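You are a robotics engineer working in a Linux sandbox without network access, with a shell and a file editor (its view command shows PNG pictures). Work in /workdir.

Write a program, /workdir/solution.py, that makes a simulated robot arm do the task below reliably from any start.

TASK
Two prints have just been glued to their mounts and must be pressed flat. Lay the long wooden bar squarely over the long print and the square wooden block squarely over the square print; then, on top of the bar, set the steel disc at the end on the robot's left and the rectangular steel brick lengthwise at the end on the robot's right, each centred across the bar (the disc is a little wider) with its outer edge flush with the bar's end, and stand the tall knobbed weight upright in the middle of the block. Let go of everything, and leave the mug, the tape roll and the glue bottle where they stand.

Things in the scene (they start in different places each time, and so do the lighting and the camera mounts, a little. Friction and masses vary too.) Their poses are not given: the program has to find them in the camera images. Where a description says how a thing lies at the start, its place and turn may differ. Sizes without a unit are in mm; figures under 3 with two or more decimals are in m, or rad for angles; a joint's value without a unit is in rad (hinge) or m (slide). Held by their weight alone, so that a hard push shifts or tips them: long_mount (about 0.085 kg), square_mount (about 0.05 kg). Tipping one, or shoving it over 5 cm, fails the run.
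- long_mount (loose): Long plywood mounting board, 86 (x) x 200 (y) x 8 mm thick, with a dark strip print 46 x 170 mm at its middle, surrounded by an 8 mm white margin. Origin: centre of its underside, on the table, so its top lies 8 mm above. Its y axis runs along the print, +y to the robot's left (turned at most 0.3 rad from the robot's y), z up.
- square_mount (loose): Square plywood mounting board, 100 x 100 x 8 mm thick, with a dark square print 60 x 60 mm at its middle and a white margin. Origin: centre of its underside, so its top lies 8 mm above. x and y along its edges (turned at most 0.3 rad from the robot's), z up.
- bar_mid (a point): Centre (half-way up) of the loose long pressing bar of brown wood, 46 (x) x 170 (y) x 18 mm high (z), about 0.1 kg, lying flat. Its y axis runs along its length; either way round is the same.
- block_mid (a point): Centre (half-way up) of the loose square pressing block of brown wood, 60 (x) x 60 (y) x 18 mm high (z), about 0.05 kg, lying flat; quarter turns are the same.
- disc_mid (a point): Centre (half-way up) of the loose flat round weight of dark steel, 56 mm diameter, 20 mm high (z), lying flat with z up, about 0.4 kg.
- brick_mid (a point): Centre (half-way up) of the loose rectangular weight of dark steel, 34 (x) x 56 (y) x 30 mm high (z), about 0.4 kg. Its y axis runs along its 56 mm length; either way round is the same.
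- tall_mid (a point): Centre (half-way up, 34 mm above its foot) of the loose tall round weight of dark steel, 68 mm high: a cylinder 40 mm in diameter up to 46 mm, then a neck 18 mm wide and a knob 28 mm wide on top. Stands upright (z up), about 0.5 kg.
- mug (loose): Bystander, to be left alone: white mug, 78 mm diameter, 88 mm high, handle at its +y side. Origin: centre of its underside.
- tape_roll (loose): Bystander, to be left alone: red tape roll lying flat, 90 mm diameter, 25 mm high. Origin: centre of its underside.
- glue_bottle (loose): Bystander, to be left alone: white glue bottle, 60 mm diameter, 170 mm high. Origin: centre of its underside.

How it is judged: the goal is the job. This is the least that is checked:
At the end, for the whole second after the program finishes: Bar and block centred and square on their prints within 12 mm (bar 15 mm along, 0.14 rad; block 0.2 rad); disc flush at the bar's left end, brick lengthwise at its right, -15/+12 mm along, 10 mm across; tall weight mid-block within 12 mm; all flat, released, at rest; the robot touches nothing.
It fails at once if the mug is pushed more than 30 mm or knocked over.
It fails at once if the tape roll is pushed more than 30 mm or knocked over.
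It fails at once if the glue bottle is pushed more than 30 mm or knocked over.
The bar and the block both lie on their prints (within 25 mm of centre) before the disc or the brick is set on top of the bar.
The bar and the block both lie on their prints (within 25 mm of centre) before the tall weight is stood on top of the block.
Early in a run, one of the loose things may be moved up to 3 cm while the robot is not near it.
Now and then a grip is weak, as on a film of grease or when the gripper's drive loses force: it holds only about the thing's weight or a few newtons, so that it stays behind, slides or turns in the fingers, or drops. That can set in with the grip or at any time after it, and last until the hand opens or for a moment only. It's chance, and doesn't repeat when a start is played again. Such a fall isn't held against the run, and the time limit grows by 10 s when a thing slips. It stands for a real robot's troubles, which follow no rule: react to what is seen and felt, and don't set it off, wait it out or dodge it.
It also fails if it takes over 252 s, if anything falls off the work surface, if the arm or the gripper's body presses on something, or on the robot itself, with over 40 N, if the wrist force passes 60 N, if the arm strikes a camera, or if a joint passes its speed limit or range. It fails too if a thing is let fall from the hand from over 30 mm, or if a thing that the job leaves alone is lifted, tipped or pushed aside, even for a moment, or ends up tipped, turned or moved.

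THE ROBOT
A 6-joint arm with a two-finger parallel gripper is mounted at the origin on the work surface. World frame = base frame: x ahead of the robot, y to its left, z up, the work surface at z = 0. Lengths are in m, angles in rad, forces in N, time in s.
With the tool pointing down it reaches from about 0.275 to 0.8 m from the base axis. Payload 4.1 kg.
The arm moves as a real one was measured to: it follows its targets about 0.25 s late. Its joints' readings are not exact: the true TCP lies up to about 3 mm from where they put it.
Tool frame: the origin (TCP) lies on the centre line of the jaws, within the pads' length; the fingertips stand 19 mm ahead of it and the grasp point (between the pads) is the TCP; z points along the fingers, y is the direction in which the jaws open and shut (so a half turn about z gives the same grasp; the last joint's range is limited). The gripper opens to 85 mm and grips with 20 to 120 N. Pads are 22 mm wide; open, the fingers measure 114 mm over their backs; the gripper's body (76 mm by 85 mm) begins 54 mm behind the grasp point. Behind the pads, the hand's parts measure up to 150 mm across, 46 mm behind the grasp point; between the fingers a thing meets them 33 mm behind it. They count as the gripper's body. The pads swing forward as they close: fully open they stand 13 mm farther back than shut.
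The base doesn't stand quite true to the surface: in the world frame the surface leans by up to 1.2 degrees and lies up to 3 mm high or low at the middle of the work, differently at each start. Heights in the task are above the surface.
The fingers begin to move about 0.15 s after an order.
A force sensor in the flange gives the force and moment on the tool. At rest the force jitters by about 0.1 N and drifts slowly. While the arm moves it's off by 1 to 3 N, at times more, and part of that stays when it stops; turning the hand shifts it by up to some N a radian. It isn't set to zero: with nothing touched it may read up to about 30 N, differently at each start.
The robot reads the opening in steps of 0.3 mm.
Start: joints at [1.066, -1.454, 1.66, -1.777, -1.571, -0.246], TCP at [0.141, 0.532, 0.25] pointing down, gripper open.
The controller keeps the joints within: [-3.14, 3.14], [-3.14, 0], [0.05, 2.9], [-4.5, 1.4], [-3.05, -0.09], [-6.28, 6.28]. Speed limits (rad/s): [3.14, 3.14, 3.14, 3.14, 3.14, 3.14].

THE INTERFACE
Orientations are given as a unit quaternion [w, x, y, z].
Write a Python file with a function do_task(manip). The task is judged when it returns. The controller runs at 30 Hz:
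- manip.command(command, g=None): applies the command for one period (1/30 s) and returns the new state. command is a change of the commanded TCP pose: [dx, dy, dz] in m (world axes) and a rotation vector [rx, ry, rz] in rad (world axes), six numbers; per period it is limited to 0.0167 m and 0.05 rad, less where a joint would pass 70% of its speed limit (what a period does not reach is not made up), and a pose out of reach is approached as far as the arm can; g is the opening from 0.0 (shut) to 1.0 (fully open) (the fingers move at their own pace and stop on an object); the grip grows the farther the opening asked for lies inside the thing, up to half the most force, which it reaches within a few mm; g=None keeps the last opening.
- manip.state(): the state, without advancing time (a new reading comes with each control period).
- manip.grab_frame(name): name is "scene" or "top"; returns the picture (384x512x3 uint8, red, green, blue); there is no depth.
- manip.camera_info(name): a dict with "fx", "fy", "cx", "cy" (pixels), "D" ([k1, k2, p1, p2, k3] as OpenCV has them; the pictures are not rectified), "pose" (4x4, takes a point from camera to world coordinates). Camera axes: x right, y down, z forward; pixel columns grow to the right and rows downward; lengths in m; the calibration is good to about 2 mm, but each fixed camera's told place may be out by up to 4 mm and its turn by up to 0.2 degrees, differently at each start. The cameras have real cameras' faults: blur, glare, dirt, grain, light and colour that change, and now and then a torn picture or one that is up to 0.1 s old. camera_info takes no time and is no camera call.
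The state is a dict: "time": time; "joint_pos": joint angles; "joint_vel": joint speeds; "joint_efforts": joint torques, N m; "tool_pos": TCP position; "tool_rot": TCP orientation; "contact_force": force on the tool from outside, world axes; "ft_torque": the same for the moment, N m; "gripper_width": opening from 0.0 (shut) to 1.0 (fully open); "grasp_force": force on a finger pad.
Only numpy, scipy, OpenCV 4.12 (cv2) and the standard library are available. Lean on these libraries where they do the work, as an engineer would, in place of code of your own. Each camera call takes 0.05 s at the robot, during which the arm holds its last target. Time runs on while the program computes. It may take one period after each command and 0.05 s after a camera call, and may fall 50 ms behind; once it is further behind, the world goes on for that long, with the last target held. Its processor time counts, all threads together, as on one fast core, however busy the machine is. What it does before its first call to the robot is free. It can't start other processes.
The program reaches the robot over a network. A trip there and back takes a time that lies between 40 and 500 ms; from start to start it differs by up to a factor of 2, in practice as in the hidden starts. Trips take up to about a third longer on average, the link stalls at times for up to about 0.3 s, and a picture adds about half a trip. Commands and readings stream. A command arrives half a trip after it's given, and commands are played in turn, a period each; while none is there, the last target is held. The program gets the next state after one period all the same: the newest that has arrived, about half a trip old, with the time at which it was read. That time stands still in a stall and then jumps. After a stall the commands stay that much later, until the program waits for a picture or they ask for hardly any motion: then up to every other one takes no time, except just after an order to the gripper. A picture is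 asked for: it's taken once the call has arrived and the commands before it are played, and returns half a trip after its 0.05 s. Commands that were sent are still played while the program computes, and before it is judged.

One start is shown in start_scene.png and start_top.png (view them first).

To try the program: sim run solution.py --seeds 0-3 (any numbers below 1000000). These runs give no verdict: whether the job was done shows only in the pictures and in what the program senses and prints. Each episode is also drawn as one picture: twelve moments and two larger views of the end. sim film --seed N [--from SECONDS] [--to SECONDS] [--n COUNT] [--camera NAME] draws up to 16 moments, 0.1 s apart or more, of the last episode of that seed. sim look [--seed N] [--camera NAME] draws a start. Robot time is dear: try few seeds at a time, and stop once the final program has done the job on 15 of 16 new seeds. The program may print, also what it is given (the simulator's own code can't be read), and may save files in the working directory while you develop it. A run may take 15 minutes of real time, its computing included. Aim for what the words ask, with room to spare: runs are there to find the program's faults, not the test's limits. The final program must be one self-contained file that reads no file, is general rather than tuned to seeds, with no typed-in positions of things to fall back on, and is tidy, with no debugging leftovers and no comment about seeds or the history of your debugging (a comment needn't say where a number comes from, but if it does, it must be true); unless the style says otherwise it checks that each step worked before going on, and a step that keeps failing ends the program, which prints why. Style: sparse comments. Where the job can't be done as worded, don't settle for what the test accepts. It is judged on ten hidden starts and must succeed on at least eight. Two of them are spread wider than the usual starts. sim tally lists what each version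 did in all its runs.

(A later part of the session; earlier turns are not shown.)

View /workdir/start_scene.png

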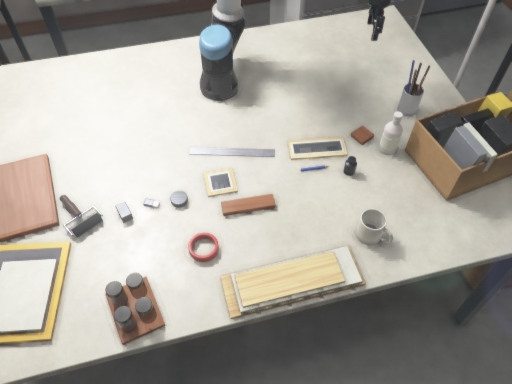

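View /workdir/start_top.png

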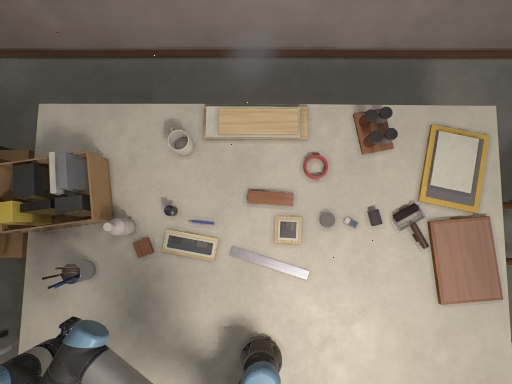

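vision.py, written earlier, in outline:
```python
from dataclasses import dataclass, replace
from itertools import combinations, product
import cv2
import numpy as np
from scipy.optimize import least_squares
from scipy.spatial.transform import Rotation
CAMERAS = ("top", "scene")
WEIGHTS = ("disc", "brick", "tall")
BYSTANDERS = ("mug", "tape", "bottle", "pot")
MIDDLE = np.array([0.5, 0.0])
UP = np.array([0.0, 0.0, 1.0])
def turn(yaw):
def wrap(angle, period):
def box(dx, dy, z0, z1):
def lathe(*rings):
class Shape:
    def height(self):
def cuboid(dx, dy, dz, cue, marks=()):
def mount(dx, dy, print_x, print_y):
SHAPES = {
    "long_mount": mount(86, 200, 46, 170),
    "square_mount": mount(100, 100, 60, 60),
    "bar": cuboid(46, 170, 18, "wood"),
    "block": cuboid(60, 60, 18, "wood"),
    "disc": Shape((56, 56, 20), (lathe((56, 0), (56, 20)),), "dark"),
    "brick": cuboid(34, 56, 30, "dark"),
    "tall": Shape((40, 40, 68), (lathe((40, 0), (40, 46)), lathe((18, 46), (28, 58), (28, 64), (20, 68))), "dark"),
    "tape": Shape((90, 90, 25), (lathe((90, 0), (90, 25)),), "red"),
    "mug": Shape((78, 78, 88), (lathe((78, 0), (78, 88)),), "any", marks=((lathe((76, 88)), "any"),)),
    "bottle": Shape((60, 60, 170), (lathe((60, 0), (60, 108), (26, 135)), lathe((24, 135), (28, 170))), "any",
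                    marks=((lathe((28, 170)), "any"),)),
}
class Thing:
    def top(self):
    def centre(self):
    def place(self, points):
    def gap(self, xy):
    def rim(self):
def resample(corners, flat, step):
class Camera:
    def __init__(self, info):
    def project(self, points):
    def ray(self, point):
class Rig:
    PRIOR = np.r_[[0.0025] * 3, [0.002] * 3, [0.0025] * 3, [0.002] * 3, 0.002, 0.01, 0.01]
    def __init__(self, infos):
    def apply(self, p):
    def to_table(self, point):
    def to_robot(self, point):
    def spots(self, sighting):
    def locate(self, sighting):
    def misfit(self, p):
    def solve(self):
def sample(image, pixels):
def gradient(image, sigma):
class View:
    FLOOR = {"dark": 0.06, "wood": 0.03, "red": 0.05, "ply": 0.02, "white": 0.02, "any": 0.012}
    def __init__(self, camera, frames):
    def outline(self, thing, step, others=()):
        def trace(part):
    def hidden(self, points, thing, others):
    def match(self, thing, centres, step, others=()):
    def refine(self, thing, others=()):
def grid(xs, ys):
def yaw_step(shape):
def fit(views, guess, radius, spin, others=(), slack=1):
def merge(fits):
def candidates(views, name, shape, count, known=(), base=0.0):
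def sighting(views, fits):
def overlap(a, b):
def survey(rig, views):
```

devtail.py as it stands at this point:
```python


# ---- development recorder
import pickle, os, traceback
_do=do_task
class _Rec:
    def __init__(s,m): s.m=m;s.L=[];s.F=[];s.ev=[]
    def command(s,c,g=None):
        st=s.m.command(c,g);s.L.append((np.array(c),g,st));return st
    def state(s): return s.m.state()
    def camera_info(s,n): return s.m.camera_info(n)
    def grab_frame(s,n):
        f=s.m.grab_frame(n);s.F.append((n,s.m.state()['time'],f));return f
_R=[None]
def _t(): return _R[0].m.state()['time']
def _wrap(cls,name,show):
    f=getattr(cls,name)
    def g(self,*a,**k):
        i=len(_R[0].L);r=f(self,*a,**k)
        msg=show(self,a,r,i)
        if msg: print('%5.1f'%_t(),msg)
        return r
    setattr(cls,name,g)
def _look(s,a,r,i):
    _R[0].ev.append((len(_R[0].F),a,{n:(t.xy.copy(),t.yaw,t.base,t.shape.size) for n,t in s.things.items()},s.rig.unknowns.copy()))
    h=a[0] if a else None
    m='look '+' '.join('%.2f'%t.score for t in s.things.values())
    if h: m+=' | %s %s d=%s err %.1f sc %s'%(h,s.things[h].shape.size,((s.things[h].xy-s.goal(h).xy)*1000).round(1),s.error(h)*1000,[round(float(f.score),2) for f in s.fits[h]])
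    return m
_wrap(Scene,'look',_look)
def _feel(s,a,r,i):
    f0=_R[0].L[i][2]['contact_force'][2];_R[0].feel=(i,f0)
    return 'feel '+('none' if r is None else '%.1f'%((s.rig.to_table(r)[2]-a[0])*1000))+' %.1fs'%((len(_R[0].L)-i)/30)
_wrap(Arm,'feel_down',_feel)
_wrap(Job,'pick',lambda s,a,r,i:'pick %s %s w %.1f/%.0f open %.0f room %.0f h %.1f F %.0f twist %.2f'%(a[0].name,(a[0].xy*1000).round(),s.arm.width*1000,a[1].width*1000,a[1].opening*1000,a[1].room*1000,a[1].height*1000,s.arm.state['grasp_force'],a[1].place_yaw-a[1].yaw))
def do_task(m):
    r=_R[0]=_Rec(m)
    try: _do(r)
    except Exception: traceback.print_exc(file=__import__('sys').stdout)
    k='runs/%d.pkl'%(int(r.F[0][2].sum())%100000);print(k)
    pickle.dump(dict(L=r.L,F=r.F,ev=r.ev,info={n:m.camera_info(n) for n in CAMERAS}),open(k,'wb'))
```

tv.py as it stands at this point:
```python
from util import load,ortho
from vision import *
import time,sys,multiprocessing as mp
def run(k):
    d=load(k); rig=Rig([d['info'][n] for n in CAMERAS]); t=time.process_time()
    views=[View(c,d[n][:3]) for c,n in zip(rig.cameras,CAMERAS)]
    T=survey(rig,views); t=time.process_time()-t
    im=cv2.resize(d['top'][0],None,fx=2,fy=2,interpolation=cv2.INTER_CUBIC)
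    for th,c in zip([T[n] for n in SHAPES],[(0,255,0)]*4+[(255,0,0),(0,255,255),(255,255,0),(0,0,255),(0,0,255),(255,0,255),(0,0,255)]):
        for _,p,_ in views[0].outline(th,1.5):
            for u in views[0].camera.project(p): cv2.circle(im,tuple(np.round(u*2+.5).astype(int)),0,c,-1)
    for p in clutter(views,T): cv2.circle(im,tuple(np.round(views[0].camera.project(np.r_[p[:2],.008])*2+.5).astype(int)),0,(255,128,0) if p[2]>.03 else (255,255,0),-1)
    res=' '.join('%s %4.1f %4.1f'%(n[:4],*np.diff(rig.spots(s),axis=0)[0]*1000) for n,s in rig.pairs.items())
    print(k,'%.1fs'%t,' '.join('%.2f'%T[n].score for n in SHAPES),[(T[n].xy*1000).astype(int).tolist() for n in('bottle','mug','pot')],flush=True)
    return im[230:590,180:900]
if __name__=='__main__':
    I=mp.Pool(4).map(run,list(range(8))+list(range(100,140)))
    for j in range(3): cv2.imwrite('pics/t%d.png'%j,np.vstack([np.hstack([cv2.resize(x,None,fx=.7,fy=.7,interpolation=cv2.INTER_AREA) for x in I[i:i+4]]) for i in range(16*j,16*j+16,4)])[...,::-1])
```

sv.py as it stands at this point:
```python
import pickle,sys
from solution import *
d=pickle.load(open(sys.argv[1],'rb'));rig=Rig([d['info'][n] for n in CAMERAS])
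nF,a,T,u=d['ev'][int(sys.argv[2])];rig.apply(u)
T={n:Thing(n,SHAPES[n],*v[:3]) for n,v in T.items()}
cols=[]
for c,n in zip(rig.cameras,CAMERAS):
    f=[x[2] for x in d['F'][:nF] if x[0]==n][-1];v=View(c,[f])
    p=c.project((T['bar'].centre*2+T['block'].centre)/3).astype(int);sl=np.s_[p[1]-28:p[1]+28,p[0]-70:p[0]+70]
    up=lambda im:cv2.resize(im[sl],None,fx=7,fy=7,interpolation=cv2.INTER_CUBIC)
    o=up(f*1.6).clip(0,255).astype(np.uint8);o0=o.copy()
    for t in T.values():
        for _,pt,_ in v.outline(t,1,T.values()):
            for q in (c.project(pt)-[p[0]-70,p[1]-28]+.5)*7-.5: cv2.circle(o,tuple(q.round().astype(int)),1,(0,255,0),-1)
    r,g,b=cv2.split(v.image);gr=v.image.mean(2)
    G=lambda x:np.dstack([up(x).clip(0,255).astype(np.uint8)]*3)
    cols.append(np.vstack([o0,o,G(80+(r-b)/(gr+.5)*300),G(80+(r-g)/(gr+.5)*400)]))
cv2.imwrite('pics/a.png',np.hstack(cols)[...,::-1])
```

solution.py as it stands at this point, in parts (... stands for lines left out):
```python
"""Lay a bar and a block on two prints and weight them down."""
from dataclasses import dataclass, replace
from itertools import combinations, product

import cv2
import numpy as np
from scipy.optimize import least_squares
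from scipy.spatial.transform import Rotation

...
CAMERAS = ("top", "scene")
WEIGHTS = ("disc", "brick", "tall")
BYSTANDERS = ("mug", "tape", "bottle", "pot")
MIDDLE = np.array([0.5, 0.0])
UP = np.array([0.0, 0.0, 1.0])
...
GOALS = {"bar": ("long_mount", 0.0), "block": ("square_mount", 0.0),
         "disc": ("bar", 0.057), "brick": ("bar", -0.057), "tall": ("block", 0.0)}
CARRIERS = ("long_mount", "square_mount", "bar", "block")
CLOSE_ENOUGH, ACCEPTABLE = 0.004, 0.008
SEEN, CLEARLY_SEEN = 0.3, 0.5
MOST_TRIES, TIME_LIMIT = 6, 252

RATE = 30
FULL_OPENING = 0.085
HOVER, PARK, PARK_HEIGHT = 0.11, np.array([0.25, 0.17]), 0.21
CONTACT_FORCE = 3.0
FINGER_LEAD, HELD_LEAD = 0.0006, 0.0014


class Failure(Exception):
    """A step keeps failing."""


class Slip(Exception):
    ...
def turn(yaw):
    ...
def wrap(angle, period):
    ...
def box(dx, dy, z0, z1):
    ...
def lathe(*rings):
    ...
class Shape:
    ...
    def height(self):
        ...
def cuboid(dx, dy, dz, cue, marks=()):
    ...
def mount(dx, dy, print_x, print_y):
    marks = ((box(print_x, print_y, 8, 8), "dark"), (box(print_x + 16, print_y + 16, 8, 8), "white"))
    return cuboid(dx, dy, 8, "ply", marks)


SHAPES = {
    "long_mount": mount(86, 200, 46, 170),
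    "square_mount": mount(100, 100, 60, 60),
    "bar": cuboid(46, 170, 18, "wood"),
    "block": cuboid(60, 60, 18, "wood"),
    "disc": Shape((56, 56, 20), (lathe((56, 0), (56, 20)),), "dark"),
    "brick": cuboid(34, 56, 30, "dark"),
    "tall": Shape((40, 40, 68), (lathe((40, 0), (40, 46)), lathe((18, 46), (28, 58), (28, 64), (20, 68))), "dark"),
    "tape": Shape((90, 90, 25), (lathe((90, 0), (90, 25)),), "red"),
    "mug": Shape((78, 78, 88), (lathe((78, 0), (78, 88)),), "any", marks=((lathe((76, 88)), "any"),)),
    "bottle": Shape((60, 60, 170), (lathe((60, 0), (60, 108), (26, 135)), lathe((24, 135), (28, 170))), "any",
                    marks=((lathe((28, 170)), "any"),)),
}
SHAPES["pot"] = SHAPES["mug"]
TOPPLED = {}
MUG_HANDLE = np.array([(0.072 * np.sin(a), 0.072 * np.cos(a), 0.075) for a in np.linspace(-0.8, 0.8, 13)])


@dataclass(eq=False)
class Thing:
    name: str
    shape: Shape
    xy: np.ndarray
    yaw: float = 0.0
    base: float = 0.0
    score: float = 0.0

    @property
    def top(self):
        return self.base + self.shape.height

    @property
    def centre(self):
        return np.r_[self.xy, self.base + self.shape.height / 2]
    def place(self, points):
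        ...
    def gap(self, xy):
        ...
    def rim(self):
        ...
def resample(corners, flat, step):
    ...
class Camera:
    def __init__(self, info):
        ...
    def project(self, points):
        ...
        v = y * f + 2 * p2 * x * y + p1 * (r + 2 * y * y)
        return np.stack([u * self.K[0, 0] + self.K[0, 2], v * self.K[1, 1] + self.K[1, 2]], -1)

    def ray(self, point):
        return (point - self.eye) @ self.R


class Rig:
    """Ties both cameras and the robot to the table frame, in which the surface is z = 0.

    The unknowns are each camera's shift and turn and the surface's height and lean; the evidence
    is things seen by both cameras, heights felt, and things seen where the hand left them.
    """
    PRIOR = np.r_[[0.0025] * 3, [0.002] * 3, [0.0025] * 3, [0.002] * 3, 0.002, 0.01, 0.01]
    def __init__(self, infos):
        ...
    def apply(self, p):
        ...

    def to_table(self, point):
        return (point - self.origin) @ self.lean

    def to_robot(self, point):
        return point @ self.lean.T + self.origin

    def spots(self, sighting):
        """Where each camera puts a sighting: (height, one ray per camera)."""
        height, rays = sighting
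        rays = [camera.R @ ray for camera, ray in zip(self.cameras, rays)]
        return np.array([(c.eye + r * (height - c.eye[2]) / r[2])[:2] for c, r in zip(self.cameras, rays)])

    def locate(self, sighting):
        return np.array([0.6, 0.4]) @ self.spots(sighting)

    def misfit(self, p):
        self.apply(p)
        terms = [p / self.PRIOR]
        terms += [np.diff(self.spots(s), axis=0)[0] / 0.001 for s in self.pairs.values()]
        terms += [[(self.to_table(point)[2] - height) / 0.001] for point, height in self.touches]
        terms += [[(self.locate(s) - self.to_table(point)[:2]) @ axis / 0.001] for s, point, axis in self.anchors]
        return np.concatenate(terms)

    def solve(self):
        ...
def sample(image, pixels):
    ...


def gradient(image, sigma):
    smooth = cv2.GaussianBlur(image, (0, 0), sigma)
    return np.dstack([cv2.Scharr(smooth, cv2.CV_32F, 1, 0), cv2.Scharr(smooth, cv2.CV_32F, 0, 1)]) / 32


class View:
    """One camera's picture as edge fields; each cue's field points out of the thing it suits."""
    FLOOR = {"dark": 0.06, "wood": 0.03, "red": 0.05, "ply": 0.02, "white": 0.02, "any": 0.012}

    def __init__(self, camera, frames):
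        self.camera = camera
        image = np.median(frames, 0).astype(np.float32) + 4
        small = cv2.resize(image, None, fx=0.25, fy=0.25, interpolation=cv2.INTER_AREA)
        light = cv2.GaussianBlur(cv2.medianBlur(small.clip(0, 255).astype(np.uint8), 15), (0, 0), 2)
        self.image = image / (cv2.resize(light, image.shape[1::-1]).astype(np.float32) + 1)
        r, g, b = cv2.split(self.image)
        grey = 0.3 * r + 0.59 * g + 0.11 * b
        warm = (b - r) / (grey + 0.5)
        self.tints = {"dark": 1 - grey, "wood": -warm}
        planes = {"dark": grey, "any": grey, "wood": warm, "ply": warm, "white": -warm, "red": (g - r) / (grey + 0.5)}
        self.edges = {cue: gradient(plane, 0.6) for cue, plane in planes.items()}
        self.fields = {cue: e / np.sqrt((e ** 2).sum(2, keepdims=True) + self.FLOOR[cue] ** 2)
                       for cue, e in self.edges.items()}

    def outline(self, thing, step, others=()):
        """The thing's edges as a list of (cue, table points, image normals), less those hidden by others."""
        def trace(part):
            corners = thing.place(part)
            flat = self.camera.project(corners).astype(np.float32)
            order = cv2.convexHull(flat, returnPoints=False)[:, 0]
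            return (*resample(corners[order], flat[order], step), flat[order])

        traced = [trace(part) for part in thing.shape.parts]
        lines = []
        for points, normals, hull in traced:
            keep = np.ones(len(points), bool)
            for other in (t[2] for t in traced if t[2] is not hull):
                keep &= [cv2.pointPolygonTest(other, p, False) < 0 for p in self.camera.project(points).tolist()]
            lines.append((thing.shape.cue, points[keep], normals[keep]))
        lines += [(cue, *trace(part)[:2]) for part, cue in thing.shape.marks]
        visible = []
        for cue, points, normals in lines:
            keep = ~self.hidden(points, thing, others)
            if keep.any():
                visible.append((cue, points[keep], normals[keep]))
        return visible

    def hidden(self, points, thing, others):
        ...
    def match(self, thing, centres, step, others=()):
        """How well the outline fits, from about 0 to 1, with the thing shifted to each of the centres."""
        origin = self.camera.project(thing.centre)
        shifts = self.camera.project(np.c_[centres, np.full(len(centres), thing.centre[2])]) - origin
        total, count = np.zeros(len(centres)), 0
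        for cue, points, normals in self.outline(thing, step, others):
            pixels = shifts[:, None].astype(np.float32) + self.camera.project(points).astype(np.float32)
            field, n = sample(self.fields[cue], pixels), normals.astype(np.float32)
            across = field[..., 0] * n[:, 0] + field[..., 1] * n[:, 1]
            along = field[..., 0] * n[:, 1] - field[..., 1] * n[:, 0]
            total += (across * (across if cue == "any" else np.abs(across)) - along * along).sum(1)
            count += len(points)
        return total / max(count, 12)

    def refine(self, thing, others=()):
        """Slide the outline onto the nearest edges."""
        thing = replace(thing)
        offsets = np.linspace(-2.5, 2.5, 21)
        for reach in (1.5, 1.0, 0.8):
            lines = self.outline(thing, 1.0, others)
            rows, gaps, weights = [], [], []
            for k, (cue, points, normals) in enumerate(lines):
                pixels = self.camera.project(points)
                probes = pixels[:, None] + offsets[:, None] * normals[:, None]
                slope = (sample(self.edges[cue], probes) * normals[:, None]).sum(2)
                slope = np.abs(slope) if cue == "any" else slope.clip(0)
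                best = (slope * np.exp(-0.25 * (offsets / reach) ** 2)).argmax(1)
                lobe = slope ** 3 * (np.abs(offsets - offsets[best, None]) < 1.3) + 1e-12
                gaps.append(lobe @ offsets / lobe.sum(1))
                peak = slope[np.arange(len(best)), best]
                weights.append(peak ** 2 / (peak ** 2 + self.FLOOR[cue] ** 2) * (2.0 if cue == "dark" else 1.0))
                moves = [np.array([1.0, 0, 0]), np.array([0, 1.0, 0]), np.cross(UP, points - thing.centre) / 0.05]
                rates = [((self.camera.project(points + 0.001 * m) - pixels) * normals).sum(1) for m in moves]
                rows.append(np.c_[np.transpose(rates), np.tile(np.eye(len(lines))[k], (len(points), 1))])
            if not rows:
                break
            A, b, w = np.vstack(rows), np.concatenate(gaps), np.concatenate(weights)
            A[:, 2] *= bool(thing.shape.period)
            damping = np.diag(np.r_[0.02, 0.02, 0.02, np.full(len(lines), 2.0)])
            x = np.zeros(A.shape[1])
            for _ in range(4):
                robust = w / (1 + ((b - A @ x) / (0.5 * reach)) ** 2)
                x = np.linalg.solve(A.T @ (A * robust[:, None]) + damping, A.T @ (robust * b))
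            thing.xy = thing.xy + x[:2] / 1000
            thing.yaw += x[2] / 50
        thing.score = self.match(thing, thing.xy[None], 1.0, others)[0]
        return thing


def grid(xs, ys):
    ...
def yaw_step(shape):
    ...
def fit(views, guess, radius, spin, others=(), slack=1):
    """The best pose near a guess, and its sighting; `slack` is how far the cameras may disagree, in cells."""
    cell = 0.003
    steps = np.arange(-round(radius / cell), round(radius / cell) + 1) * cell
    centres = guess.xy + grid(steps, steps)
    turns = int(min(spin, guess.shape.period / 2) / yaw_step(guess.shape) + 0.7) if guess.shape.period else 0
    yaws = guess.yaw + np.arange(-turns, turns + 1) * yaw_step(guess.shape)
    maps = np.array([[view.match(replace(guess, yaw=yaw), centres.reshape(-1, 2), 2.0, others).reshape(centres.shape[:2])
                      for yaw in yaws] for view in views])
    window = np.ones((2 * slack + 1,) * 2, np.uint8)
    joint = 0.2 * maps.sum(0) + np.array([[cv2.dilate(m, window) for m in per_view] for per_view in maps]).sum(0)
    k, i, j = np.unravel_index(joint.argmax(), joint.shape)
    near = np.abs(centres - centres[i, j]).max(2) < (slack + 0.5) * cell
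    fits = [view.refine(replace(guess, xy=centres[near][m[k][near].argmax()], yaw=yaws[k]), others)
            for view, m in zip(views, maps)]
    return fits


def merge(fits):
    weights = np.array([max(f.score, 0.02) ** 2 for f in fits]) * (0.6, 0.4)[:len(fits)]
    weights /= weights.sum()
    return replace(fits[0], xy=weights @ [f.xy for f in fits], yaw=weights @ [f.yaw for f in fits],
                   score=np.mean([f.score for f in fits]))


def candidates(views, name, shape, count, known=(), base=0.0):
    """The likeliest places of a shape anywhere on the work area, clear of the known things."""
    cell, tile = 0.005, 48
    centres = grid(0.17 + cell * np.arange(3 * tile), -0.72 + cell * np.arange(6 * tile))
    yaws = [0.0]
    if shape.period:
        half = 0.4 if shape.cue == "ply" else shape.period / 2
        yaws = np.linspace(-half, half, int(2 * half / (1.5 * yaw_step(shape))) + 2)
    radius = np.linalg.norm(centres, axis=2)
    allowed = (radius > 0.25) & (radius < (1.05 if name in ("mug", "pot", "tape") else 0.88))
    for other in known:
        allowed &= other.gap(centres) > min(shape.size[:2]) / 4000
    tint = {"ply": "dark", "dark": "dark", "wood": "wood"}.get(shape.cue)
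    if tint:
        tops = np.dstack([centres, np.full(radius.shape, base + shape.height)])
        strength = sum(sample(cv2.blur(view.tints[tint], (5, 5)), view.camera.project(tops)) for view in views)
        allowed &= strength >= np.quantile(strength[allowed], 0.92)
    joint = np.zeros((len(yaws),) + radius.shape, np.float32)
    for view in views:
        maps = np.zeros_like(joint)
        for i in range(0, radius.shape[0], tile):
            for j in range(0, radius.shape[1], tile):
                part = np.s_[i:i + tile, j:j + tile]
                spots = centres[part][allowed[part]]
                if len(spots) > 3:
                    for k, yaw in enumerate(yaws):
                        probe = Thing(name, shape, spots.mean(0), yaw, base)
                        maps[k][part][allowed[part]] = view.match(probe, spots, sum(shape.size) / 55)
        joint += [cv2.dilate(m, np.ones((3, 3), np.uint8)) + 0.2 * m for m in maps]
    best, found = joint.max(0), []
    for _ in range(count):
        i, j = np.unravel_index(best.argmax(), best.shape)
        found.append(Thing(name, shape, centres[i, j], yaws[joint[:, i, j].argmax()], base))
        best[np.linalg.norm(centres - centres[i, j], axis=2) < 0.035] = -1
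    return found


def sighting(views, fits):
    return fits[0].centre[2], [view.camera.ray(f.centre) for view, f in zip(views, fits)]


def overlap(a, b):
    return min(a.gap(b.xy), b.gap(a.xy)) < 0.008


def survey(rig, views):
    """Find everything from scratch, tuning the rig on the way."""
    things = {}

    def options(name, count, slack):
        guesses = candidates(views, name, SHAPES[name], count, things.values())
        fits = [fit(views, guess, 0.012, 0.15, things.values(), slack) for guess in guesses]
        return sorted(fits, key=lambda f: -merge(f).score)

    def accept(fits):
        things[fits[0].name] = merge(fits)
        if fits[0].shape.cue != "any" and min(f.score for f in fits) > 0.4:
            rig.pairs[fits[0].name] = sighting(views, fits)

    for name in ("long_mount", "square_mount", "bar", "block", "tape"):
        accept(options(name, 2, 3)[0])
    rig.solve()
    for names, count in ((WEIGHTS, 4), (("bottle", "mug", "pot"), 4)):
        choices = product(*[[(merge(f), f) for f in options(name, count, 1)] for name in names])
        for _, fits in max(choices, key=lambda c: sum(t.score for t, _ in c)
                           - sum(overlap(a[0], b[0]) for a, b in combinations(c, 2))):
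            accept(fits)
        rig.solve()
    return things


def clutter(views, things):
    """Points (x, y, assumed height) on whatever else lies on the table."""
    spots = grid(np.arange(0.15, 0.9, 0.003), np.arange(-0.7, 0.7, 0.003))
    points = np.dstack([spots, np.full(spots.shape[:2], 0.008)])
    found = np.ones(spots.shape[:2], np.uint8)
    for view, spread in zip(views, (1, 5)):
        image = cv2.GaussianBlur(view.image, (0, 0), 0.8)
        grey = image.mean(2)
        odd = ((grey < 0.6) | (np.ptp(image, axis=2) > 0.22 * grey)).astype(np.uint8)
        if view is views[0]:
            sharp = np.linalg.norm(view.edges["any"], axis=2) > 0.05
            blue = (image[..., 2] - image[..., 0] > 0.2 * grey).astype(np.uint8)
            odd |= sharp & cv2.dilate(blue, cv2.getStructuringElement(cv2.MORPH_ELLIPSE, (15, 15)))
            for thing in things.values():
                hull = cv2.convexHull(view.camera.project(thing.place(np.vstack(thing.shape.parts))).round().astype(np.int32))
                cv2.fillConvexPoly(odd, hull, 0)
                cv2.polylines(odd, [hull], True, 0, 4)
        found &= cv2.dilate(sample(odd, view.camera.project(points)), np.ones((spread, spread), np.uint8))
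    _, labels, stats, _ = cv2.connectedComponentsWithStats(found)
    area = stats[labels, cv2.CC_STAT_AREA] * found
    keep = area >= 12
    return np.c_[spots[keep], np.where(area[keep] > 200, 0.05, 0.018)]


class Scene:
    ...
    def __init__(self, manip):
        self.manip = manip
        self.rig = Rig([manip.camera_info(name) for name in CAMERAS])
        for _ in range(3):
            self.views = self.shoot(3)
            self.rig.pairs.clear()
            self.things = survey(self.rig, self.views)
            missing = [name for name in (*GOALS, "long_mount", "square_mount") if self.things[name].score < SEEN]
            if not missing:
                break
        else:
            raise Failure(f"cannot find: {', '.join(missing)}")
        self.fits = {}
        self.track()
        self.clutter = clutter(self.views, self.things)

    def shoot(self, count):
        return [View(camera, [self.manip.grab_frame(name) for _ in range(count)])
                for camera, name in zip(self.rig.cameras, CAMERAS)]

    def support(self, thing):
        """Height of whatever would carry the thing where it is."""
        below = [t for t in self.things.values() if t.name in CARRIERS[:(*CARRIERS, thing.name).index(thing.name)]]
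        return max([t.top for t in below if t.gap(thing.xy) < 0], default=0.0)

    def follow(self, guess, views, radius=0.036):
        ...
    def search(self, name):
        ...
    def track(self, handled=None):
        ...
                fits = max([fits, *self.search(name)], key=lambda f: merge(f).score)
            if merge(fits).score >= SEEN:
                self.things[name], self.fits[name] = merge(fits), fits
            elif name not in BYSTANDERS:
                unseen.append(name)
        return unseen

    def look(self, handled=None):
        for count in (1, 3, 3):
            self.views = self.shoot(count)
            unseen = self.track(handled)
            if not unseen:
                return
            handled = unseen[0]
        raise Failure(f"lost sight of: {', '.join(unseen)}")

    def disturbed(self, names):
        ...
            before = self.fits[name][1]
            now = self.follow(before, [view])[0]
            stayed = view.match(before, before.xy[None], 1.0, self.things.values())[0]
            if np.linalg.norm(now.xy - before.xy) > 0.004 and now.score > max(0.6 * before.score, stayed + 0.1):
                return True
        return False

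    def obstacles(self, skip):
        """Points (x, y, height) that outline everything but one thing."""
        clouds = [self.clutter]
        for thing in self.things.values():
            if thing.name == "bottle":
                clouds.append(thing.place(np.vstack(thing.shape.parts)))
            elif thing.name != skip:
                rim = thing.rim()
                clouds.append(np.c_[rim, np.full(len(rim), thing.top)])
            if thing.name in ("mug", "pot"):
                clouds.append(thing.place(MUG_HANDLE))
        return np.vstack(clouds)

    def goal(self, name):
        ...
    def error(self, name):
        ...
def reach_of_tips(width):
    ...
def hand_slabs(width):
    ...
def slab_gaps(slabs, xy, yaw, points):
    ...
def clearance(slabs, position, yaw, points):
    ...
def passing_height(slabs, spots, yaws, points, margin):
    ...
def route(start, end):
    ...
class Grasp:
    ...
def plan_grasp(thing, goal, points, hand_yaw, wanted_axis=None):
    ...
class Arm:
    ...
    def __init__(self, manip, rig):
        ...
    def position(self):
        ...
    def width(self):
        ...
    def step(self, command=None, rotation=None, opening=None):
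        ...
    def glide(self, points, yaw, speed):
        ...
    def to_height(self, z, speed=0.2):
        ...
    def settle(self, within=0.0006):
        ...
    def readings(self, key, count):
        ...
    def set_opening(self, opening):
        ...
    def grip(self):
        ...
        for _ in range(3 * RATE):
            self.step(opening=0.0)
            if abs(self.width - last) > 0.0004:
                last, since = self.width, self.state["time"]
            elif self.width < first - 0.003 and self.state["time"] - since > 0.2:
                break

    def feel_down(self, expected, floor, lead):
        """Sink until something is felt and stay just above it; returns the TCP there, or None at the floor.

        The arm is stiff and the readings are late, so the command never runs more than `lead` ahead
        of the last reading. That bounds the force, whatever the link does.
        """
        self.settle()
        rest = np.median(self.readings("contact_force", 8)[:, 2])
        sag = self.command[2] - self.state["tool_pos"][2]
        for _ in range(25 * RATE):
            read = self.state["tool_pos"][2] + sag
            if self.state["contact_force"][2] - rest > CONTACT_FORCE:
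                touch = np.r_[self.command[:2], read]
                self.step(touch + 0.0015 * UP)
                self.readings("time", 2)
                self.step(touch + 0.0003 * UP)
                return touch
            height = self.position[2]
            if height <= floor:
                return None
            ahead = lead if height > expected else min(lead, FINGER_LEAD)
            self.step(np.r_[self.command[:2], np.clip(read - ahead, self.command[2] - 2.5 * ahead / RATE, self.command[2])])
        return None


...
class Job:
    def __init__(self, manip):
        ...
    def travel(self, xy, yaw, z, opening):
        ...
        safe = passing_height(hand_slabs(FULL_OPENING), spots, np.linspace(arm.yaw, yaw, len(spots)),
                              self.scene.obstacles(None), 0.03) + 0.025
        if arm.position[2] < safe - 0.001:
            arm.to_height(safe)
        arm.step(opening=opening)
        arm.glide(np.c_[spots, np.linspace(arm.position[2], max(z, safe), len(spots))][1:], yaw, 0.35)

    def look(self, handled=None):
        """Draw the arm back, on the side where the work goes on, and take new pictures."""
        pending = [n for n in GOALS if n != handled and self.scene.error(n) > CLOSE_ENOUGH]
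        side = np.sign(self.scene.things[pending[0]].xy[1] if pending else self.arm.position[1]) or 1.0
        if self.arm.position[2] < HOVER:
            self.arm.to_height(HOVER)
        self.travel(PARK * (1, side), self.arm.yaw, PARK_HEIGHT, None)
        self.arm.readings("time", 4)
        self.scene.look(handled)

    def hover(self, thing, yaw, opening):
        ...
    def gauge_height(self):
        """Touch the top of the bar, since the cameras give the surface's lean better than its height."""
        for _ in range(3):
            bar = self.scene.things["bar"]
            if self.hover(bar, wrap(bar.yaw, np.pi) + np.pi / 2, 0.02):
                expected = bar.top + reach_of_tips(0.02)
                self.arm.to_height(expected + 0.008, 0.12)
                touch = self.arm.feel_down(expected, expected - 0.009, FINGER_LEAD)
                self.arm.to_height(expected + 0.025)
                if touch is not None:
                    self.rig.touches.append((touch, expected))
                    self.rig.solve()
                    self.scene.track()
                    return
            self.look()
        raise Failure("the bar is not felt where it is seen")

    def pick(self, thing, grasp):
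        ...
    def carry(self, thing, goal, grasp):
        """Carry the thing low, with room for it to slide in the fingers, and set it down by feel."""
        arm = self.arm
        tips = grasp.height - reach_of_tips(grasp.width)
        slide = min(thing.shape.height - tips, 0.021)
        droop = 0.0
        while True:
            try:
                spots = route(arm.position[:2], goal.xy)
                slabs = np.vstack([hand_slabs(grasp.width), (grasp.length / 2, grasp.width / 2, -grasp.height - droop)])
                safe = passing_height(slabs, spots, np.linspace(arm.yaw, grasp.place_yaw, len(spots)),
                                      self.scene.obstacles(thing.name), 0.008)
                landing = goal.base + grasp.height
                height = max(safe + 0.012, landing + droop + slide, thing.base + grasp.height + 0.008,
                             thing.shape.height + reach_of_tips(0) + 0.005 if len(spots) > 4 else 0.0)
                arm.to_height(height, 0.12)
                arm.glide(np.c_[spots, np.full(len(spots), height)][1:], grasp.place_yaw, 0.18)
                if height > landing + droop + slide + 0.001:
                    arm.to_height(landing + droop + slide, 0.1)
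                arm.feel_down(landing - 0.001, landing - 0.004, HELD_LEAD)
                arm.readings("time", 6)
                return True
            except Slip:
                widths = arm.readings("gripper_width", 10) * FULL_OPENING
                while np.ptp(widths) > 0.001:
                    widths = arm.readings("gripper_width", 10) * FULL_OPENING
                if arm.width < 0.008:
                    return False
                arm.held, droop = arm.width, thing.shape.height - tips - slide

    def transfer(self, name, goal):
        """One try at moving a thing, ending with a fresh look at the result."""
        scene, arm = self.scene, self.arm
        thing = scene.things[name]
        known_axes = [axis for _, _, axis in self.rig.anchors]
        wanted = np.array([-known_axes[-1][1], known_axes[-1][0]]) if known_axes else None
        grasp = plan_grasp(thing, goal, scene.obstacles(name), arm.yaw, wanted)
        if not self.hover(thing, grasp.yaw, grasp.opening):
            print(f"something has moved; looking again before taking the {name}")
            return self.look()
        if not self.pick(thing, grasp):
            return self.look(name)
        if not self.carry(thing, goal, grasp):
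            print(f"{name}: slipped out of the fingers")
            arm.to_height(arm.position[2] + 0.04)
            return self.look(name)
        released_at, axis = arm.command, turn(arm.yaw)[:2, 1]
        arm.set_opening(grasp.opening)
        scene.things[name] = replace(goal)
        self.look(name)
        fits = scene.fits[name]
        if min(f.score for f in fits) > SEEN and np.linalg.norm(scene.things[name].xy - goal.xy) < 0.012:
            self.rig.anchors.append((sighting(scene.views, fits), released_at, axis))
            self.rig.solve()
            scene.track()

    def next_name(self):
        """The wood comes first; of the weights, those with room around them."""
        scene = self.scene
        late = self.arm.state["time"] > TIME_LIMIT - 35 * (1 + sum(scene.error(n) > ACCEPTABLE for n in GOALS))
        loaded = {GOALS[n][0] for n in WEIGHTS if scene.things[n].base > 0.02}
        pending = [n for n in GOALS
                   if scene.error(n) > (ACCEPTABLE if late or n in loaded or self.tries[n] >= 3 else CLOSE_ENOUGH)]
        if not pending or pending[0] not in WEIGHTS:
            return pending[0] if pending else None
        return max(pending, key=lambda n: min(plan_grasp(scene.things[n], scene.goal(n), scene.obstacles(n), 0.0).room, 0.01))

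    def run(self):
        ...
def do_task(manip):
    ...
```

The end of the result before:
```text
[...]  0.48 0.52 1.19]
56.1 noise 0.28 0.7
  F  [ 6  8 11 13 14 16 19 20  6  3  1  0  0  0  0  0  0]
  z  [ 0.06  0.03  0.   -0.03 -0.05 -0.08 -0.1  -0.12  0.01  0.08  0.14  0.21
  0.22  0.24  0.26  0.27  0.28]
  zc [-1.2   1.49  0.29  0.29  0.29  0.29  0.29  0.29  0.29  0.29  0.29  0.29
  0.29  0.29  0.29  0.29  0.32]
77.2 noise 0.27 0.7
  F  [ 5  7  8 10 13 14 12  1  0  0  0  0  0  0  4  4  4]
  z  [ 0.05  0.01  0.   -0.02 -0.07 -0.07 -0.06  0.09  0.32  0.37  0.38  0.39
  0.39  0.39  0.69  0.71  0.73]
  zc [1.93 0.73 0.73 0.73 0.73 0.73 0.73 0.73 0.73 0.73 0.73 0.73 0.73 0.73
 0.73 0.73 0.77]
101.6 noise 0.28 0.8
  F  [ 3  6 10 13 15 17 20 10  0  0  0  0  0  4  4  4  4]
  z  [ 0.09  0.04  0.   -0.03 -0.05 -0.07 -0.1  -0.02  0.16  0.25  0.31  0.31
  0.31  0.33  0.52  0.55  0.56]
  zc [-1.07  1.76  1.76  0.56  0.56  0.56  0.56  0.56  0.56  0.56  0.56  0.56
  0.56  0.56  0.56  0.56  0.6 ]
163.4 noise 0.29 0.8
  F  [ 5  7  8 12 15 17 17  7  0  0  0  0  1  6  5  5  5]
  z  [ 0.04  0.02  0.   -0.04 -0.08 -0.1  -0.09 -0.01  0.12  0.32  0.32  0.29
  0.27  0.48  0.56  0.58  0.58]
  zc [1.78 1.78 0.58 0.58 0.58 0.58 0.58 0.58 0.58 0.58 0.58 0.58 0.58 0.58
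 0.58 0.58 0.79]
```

```bash
cd /workdir; python3 - <<'E'
s=open('solution.py').read()
def rep(a,b,n=1):
    global s
    assert s.count(a)>=1,a
    s=s.replace(a,b)
def between(a,b,new):
    global s
    i=s.index(a);j=s.index(b,i);s=s[:i]+new+s[j:]
rep('''    score: float = 0.0

''','''    score: float = 0.0
    sighting: "Sighting" = None

''')
rep('''@dataclass(eq=False)
class Thing:''','''@dataclass(eq=False)
class Sighting:
    """A thing's centre as each camera saw it, so that it can be placed anew when the rig is retuned."""
    height: float
    rays: list
    scores: np.ndarray


@dataclass(eq=False)
class Thing:''')
rep('sighting: "Sighting"','sighting: Sighting')
between('    def spots(self','    def misfit','''    def spots(self, sighting):
        """Where each camera puts a sighting."""
        rays = [camera.R @ ray for camera, ray in zip(self.cameras, sighting.rays)]
        return np.array([(c.eye + r * (sighting.height - c.eye[2]) / r[2])[:2] for c, r in zip(self.cameras, rays)])

    def locate(self, sighting):
        return np.average(self.spots(sighting), 0, trust(sighting.scores))

''')
rep('''class Rig:''','''def trust(scores):
    return np.maximum(scores, 0.02) ** 2 * (0.6, 0.4)[:len(scores)]


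class Rig:''')
rep('@ axis / 0.001]','@ axis / 0.0012]')
between('class View:','    def outline','''class View:
    """One camera's picture as gradients of a few colour planes, in units of each plane's faint edge."""
    # The planes that rise going outwards across each kind of outline: (on the table, on something else).
    PLANES = {"dark": (("grey",), ("grey", "warm")), "wood": (("cool",), ("cool", "pale")),
              "red": (("green",),) * 2, "ply": (("cool",),) * 2, "white": (("warm",),) * 2, "any": (("faint",),) * 2}

    def __init__(self, camera, frames):
        self.camera = camera
        image = np.median(frames, 0).astype(np.float32) + 4
        small = cv2.resize(image, None, fx=0.25, fy=0.25, interpolation=cv2.INTER_AREA)
        light = cv2.GaussianBlur(cv2.medianBlur(small.clip(0, 255).astype(np.uint8), 15), (0, 0), 2)
        self.image = image / (cv2.resize(light, image.shape[1::-1]).astype(np.float32) + 1)
        r, g, b = cv2.split(self.image)
        grey = 0.3 * r + 0.59 * g + 0.11 * b
        warm, green = (r - b) / (grey + 0.5), (g - r) / (grey + 0.5)
        self.tints = {"dark": 1 - grey, "wood": warm}
        d_grey, d_warm, d_green = (gradient(plane, 0.6) for plane in (grey, warm, green))
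        self.edges = {"grey": d_grey / 0.06, "faint": d_grey / 0.012, "warm": d_warm / 0.025, "cool": d_warm / -0.025,
                      "green": d_green / 0.05, "pale": (d_green + 0.25 * d_grey) / 0.035}
        self.fields = {plane: e / np.sqrt(e[..., :1] ** 2 + e[..., 1:] ** 2 + 1) for plane, e in self.edges.items()}

''')
rep('''list of (cue, table points, image normals), less those hidden by others''','''list of (planes, table points, image normals), less those hidden by others''')
rep("visible.append((cue, points","visible.append((self.PLANES[cue][int(thing.base > 0)], points")
between('        for cue, points, normals in self.outline(thing, step','            count += len','''        for planes, points, normals in self.outline(thing, step, others):
            pixels = shifts[:, None].astype(np.float32) + self.camera.project(points).astype(np.float32)
            n, agreement = normals.astype(np.float32), []
            for plane in planes:
                field = sample(self.fields[plane], pixels)
                across = field[..., 0] * n[:, 0] + field[..., 1] * n[:, 1]
                along = field[..., 0] * n[:, 1] - field[..., 1] * n[:, 0]
                agreement.append(across * (across if plane == "faint" else np.abs(across)) - along * along)
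            total += reduce(np.maximum, agreement).sum(1)
''')
rep('from itertools','from functools import reduce\nfrom itertools')
rep('for k, (cue, points, normals) in enumerate(lines)','for k, (planes, points, normals) in enumerate(lines)')
between('                slope = (sample','                best =','''                slopes = np.array([(sample(self.edges[plane], probes) * normals[:, None]).sum(2) for plane in planes])
                slope = (np.abs(slopes) if "faint" in planes else slopes.clip(0)).sum(0)
''')
rep('''peak ** 2 / (peak ** 2 + self.FLOOR[cue] ** 2) * (2.0 if cue == "dark" else 1.0)''','''peak ** 2 / (peak ** 2 + 1) * (2.0 if "grey" in planes else 1.0)''')
rep('''"""The best pose near a guess, and its sighting; `slack`''','''"""The best pose near a guess; `slack`''')
between('    return fits\n\n\ndef merge','def candidates','''    scores = np.array([f.score for f in fits])
    sighting = Sighting(guess.centre[2], [view.camera.ray(f.centre) for view, f in zip(views, fits)], scores)
    discord = max(0.0, np.linalg.norm(fits[0].xy - fits[-1].xy) - (slack + 0.5) * cell)
    return replace(guess, xy=np.average([f.xy for f in fits], 0, trust(scores)), sighting=sighting,
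                   yaw=np.average([f.yaw for f in fits], 0, trust(scores)), score=scores.mean() - 20 * discord)


''')
between('def sighting(views','def clutter','''def overlap(a, b):
    return min(a.gap(b.xy), b.gap(a.xy)) < 0.008 and min(a.top, b.top) - max(a.base, b.base) > 0.001


def survey(rig, views):
    """Find everything from scratch, tuning the rig on the way."""
    things = {}
    groups = [("long_mount",), ("square_mount",), ("bar",), ("block",), ("tape",), WEIGHTS, ("bottle", "mug", "pot")]
    for names in groups:
        count, slack = (2, 4) if len(names) == 1 else (4, 1)
        options = [[fit(views, guess, 0.015, 0.15, things.values(), slack)
                    for guess in candidates(views, name, SHAPES[name], count, things.values())] for name in names]
        for thing in max(product(*options), key=lambda choice: sum(t.score for t in choice)
                         - sum(overlap(a, b) for a, b in combinations(choice, 2))):
            things[thing.name] = thing
            if thing.shape.cue != "any" and thing.sighting.scores.min() > 0.4:
                rig.pairs[thing.name] = thing.sighting
        if len(things) >= 5:
            rig.solve()
            for thing in things.values():
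                thing.xy = rig.locate(thing.sighting)
    return things


''')
rep('np.linalg.norm(view.edges["any"], axis=2) > 0.05','np.linalg.norm(view.edges["grey"], axis=2) > 0.8')
rep('''        self.fits = {}
        self.track()
''','')
between('    def support(self','    def obstacles','''    def retune(self):
        self.rig.solve()
        for thing in self.things.values():
            thing.xy = self.rig.locate(thing.sighting)

    def fit_on_supports(self, guess, radius):
        """Fit a thing near a guess, resting on the table or on whatever nearby suits the pictures best."""
        lower = CARRIERS[:(*CARRIERS, guess.name).index(guess.name)]
        carriers = [self.things[name] for name in lower if "mount" not in guess.name]
        levels = {0.0} | {round(t.top, 4) for t in carriers if t.gap(guess.xy) < radius + 0.02}
        fits = [fit(self.views, replace(guess, base=level), radius, 0.3, self.things.values()) for level in levels]
        for found in fits:
            inside = max([t.top for t in carriers if t.gap(found.xy) < -0.003], default=0.0)
            beside = max([t.top for t in carriers if t.gap(found.xy) < 0.02], default=0.0)
            found.score -= 0.3 * (not inside - 0.001 < found.base < beside + 0.001)
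        return max(fits, key=lambda t: t.score)

    def score_in(self, views, thing):
        """How well a sighted thing fits other pictures at the same place."""
        spots = dict(zip(self.rig.cameras, self.rig.spots(thing.sighting)))
        return np.mean([v.match(thing, spots[v.camera][None], 1.0, self.things.values())[0] for v in views])

    def search(self, name, earlier):
        """Look for a lost thing everywhere, in every way it can lie, distrusting what earlier pictures show too."""
        last = self.things[name]
        rivals = [t for t in self.things.values() if t.name != name and t.name not in CARRIERS]
        found = [self.fit_on_supports(last, 0.036)]
        for shape in (SHAPES[name], *TOPPLED.get(name, ())):
            found += [self.fit_on_supports(guess, 0.018) for guess in candidates(self.views, name, shape, 6, rivals)]

        def rating(thing):
            stale = self.score_in(earlier, thing) if np.linalg.norm(thing.xy - last.xy) > 0.03 else 0.0
            clash = any(overlap(thing, t) for t in self.things.values() if t.name != name)
            return thing.score - 0.7 * max(stale, 0.0) - clash - 0.06 * (thing.shape is not SHAPES[name])

        return max(found, key=rating)

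    def refit(self, name, expected, earlier):
        """Bring one thing up to date; False if it cannot be seen."""
        thing = self.things[name]
        if name in BYSTANDERS:
            found = fit(self.views, thing, 0.036, 0.0, self.things.values())
        else:
            found = self.fit_on_supports(expected or thing, 0.018 if expected else 0.036)
        covered = name in CARRIERS and any(t.base > thing.base and thing.gap(t.xy) < 0 for t in self.things.values())
        if not expected and (covered or thing.base > 0 or name in BYSTANDERS):
            # A partly hidden thing was measured better before, so it takes a clear sign to move it.
            stay = self.score_in(self.views, thing)
            if found.score < stay + 0.15 or np.linalg.norm(found.xy - thing.xy) < 0.002 and stay > SEEN:
                if stay > 0.6 * SEEN or covered or name in BYSTANDERS:
                    return True
        if name in GOALS and found.score < (CLEARLY_SEEN if expected else 0.75 * thing.score):
            found = max(found, self.search(name, earlier), key=lambda t: t.score)
        if found.score >= SEEN:
            self.things[name] = found
        return found.score >= SEEN or name in BYSTANDERS

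    def look(self, handled=None, expected=None):
        """Take new pictures, after a thing was handled and left at the expected pose or lost on the way."""
        earlier = self.views
        for count in (2 if expected else 1, 3, 3):
            self.views = self.shoot(count)
            if handled and not expected:
                found = self.search(handled, earlier)
                if found.score < SEEN:
                    unseen = [handled]
                    continue
                self.things[handled] = found
            unseen = [name for name in sorted(self.things, key=lambda n: n != handled)
                      if not self.refit(name, expected if name == handled else None, earlier)]
            if not unseen:
                return
        raise Failure(f"lost sight of: {', '.join(unseen)}")

    def disturbed(self, names):
        """Whether the oblique camera, which sees under the hand, shows that one of these has moved."""
        views = [View(self.rig.cameras[1], [self.manip.grab_frame(CAMERAS[1])])]
        for thing in (self.things[name] for name in set(names)):
            now = fit(views, thing, 0.036, 0.3, self.things.values(), 0)
            if (np.linalg.norm(now.xy - self.rig.spots(thing.sighting)[1]) > 0.004
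                    and now.score > max(0.6 * thing.sighting.scores[1], self.score_in(views, thing) + 0.15)):
                return True
        return False

''')
rep('''    def look(self, handled=None):
        """Draw''','''    def look(self, handled=None, expected=None):
        """Draw''')
rep("self.scene.look(handled)","self.scene.look(handled, expected)")
rep('''                    self.rig.solve()
                    self.scene.track()
''','''                    self.scene.retune()
''')
between('        scene.things[name] = replace(goal)','    def next_name','''        scene.things[name] = replace(goal, sighting=thing.sighting)
        self.look(name, goal)
        placed = scene.things[name]
        if placed.sighting.scores.min() > SEEN and np.linalg.norm(placed.xy - goal.xy) < 0.012:
            self.rig.anchors.append((placed.sighting, released_at, axis))
            scene.retune()

''')
rep("FINGER_LEAD, HELD_LEAD = 0.0006, 0.0014","LEAD, CAREFUL_LEAD = 0.0018, 0.0008")
rep("def feel_down(self, expected, floor, lead)","def feel_down(self, expected, floor)")
rep("more than `lead` ahead","more than LEAD ahead")
rep("lead if height > expected else min(lead, FINGER_LEAD)","LEAD if height > expected else CAREFUL_LEAD")
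rep("feel_down(expected, expected - 0.009, FINGER_LEAD)","feel_down(expected - 0.009, expected - 0.009)")
rep("landing - 0.001, landing - 0.004, HELD_LEAD","landing - 0.001, landing - 0.004")
open('solution.py','w').write(s)
t=open('devtail.py').read()
t=t.replace("for f in s.fits[h]]","for f in s.things[h].sighting.scores]").replace("float(f.score)","float(f)")
t=t.replace("    h=a[0] if a else None\n","    h=a[0] if a else None;_save()\n").replace("_R[0].ev.append((len(_R[0].F),a,","_R[0].ev.append((len(_R[0].F),(a[0],None if a[1] is None else (a[1].xy,a[1].yaw,a[1].base)),")
t=t[:t.index("    k='runs")]+"    print(_save())\n"
t=t.replace("def do_task(m):","""def _save():
    r=_R[0];k='runs/%d.pkl'%(int(r.F[0][2].sum())%100000)
    if len(r.ev)==1: print(k)
    pickle.dump(dict(L=r.L,F=r.F,ev=r.ev,info={n:r.m.camera_info(n) for n in CAMERAS}),open(k,'wb'));return ''
def do_task(m):""")
open('devtail.py','w').write(t)
t=open('tv.py').read().replace('from vision','from solution');open('tv.py','w').write(t)
E
cat > replay.py <<'E'
import pickle,sys,time
import solution as S
from solution import *
class M:
    def __init__(s,d): s.d=d;s.n=6
    def camera_info(s,n): return s.d['info'][n]
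    def grab_frame(s,n):
        fs=[x[2] for x in s.d['F'][max(0,s.n-(6 if s.n==6 else s.k)):s.n] if x[0]==n];s.i=getattr(s,'i',0)+1;return fs[s.i%len(fs)]
def run(p):
    d=pickle.load(open(p,'rb'));m=M(d);sc=Scene(m);out=[p]
    for nF,a,T,u in d['ev']:
        m.n=nF;h=a[0];m.k=4 if d['F'][nF-4][0]=='top' and d['F'][nF-3][0]=='top' else 2
        sc.rig.apply(u)
        for t in sc.things.values(): t.xy=sc.rig.locate(t.sighting)
        e=sc.goal(h) if h and (len(a)==1 or a[1] is not None) and not LOST else None
        if e: sc.things[h]=replace(e,sighting=sc.things[h].sighting)
        t=time.process_time();sc.look(h,e);t=time.process_time()-t
        x=sc.things[h or 'bar']
        out.append('%.1fs %s %s base %.0f sc %s disp %s errs %s'%(t,x.name,x.shape.size,x.base*1000,x.sighting.scores.round(2),(np.diff(sc.rig.spots(x.sighting),axis=0)[0]*1000).round(1),[round(float(sc.error(n))*1000,1) for n in GOALS]))
    return '\n'.join(out)
LOST='lost' in sys.argv
if __name__=='__main__':
    import multiprocessing as mp
    for o in mp.Pool(4).map(run,[a for a in sys.argv[1:] if a!='lost']): print(o)
E
export OMP_NUM_THREADS=1; python3 replay.py runs/86842.pkl;python3 replay.py runs/86842.pkl lost
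```

```text
runs/86842.pkl
1.2s bar (46, 170, 18) base 8 sc [0.76 0.83] disp [-2.4  1. ] errs [1.0, 336.2, 236.2, 339.2, 252.8]
1.0s block (60, 60, 18) base 8 sc [0.76 0.79] disp [-1.3 -0. ] errs [1.0, 2.7, 236.1, 339.0, 357.5]
0.9s disc (56, 56, 20) base 26 sc [0.75 0.53] disp [ 3.9 -2.7] errs [1.0, 2.7, 1.6, 339.1, 357.5]
0.9s brick (34, 56, 30) base 26 sc [0.72 0.67] disp [1.3 0.4] errs [1.0, 2.7, 1.6, 2.9, 357.7]
1.0s disc (56, 56, 20) base 26 sc [0.75 0.51] disp [-0.2  1.3] errs [1.0, 2.7, 5.5, 2.9, 357.6]
1.1s disc (56, 56, 20) base 26 sc [0.76 0.54] disp [-0.7  0.4] errs [1.0, 2.7, 2.2, 2.9, 357.6]
1.2s tall (40, 40, 68) base 26 sc [0.76 0.59] disp [-1.8 -0.9] errs [1.0, 2.7, 2.2, 2.9, 2.9]
runs/86842.pkl
2.9s bar (46, 170, 18) base 8 sc [0.76 0.83] disp [-2.4  1. ] errs [1.0, 336.2, 236.3, 339.2, 252.8]
2.0s block (60, 60, 18) base 8 sc [0.76 0.79] disp [-1.3  0. ] errs [1.0, 2.7, 236.1, 339.0, 357.5]
1.6s disc (56, 56, 20) base 26 sc [0.76 0.53] disp [ 3.8 -2.7] errs [1.0, 2.7, 1.6, 339.1, 357.5]
1.8s brick (34, 56, 30) base 26 sc [0.72 0.66] disp [1.3 0.4] errs [1.0, 2.7, 1.6, 2.9, 357.7]
1.4s disc (56, 56, 20) base 26 sc [0.75 0.51] disp [-0.8  1.9] errs [1.0, 2.7, 5.6, 2.9, 357.6]
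1.4s disc (56, 56, 20) base 26 sc [0.76 0.54] disp [-0.9  0.5] errs [1.0, 2.7, 2.3, 2.9, 357.6]
1.7s tall (40, 40, 68) base 26 sc [0.76 0.59] disp [-1.7 -0.9] errs [1.0, 2.7, 2.3, 2.9, 2.9]
```

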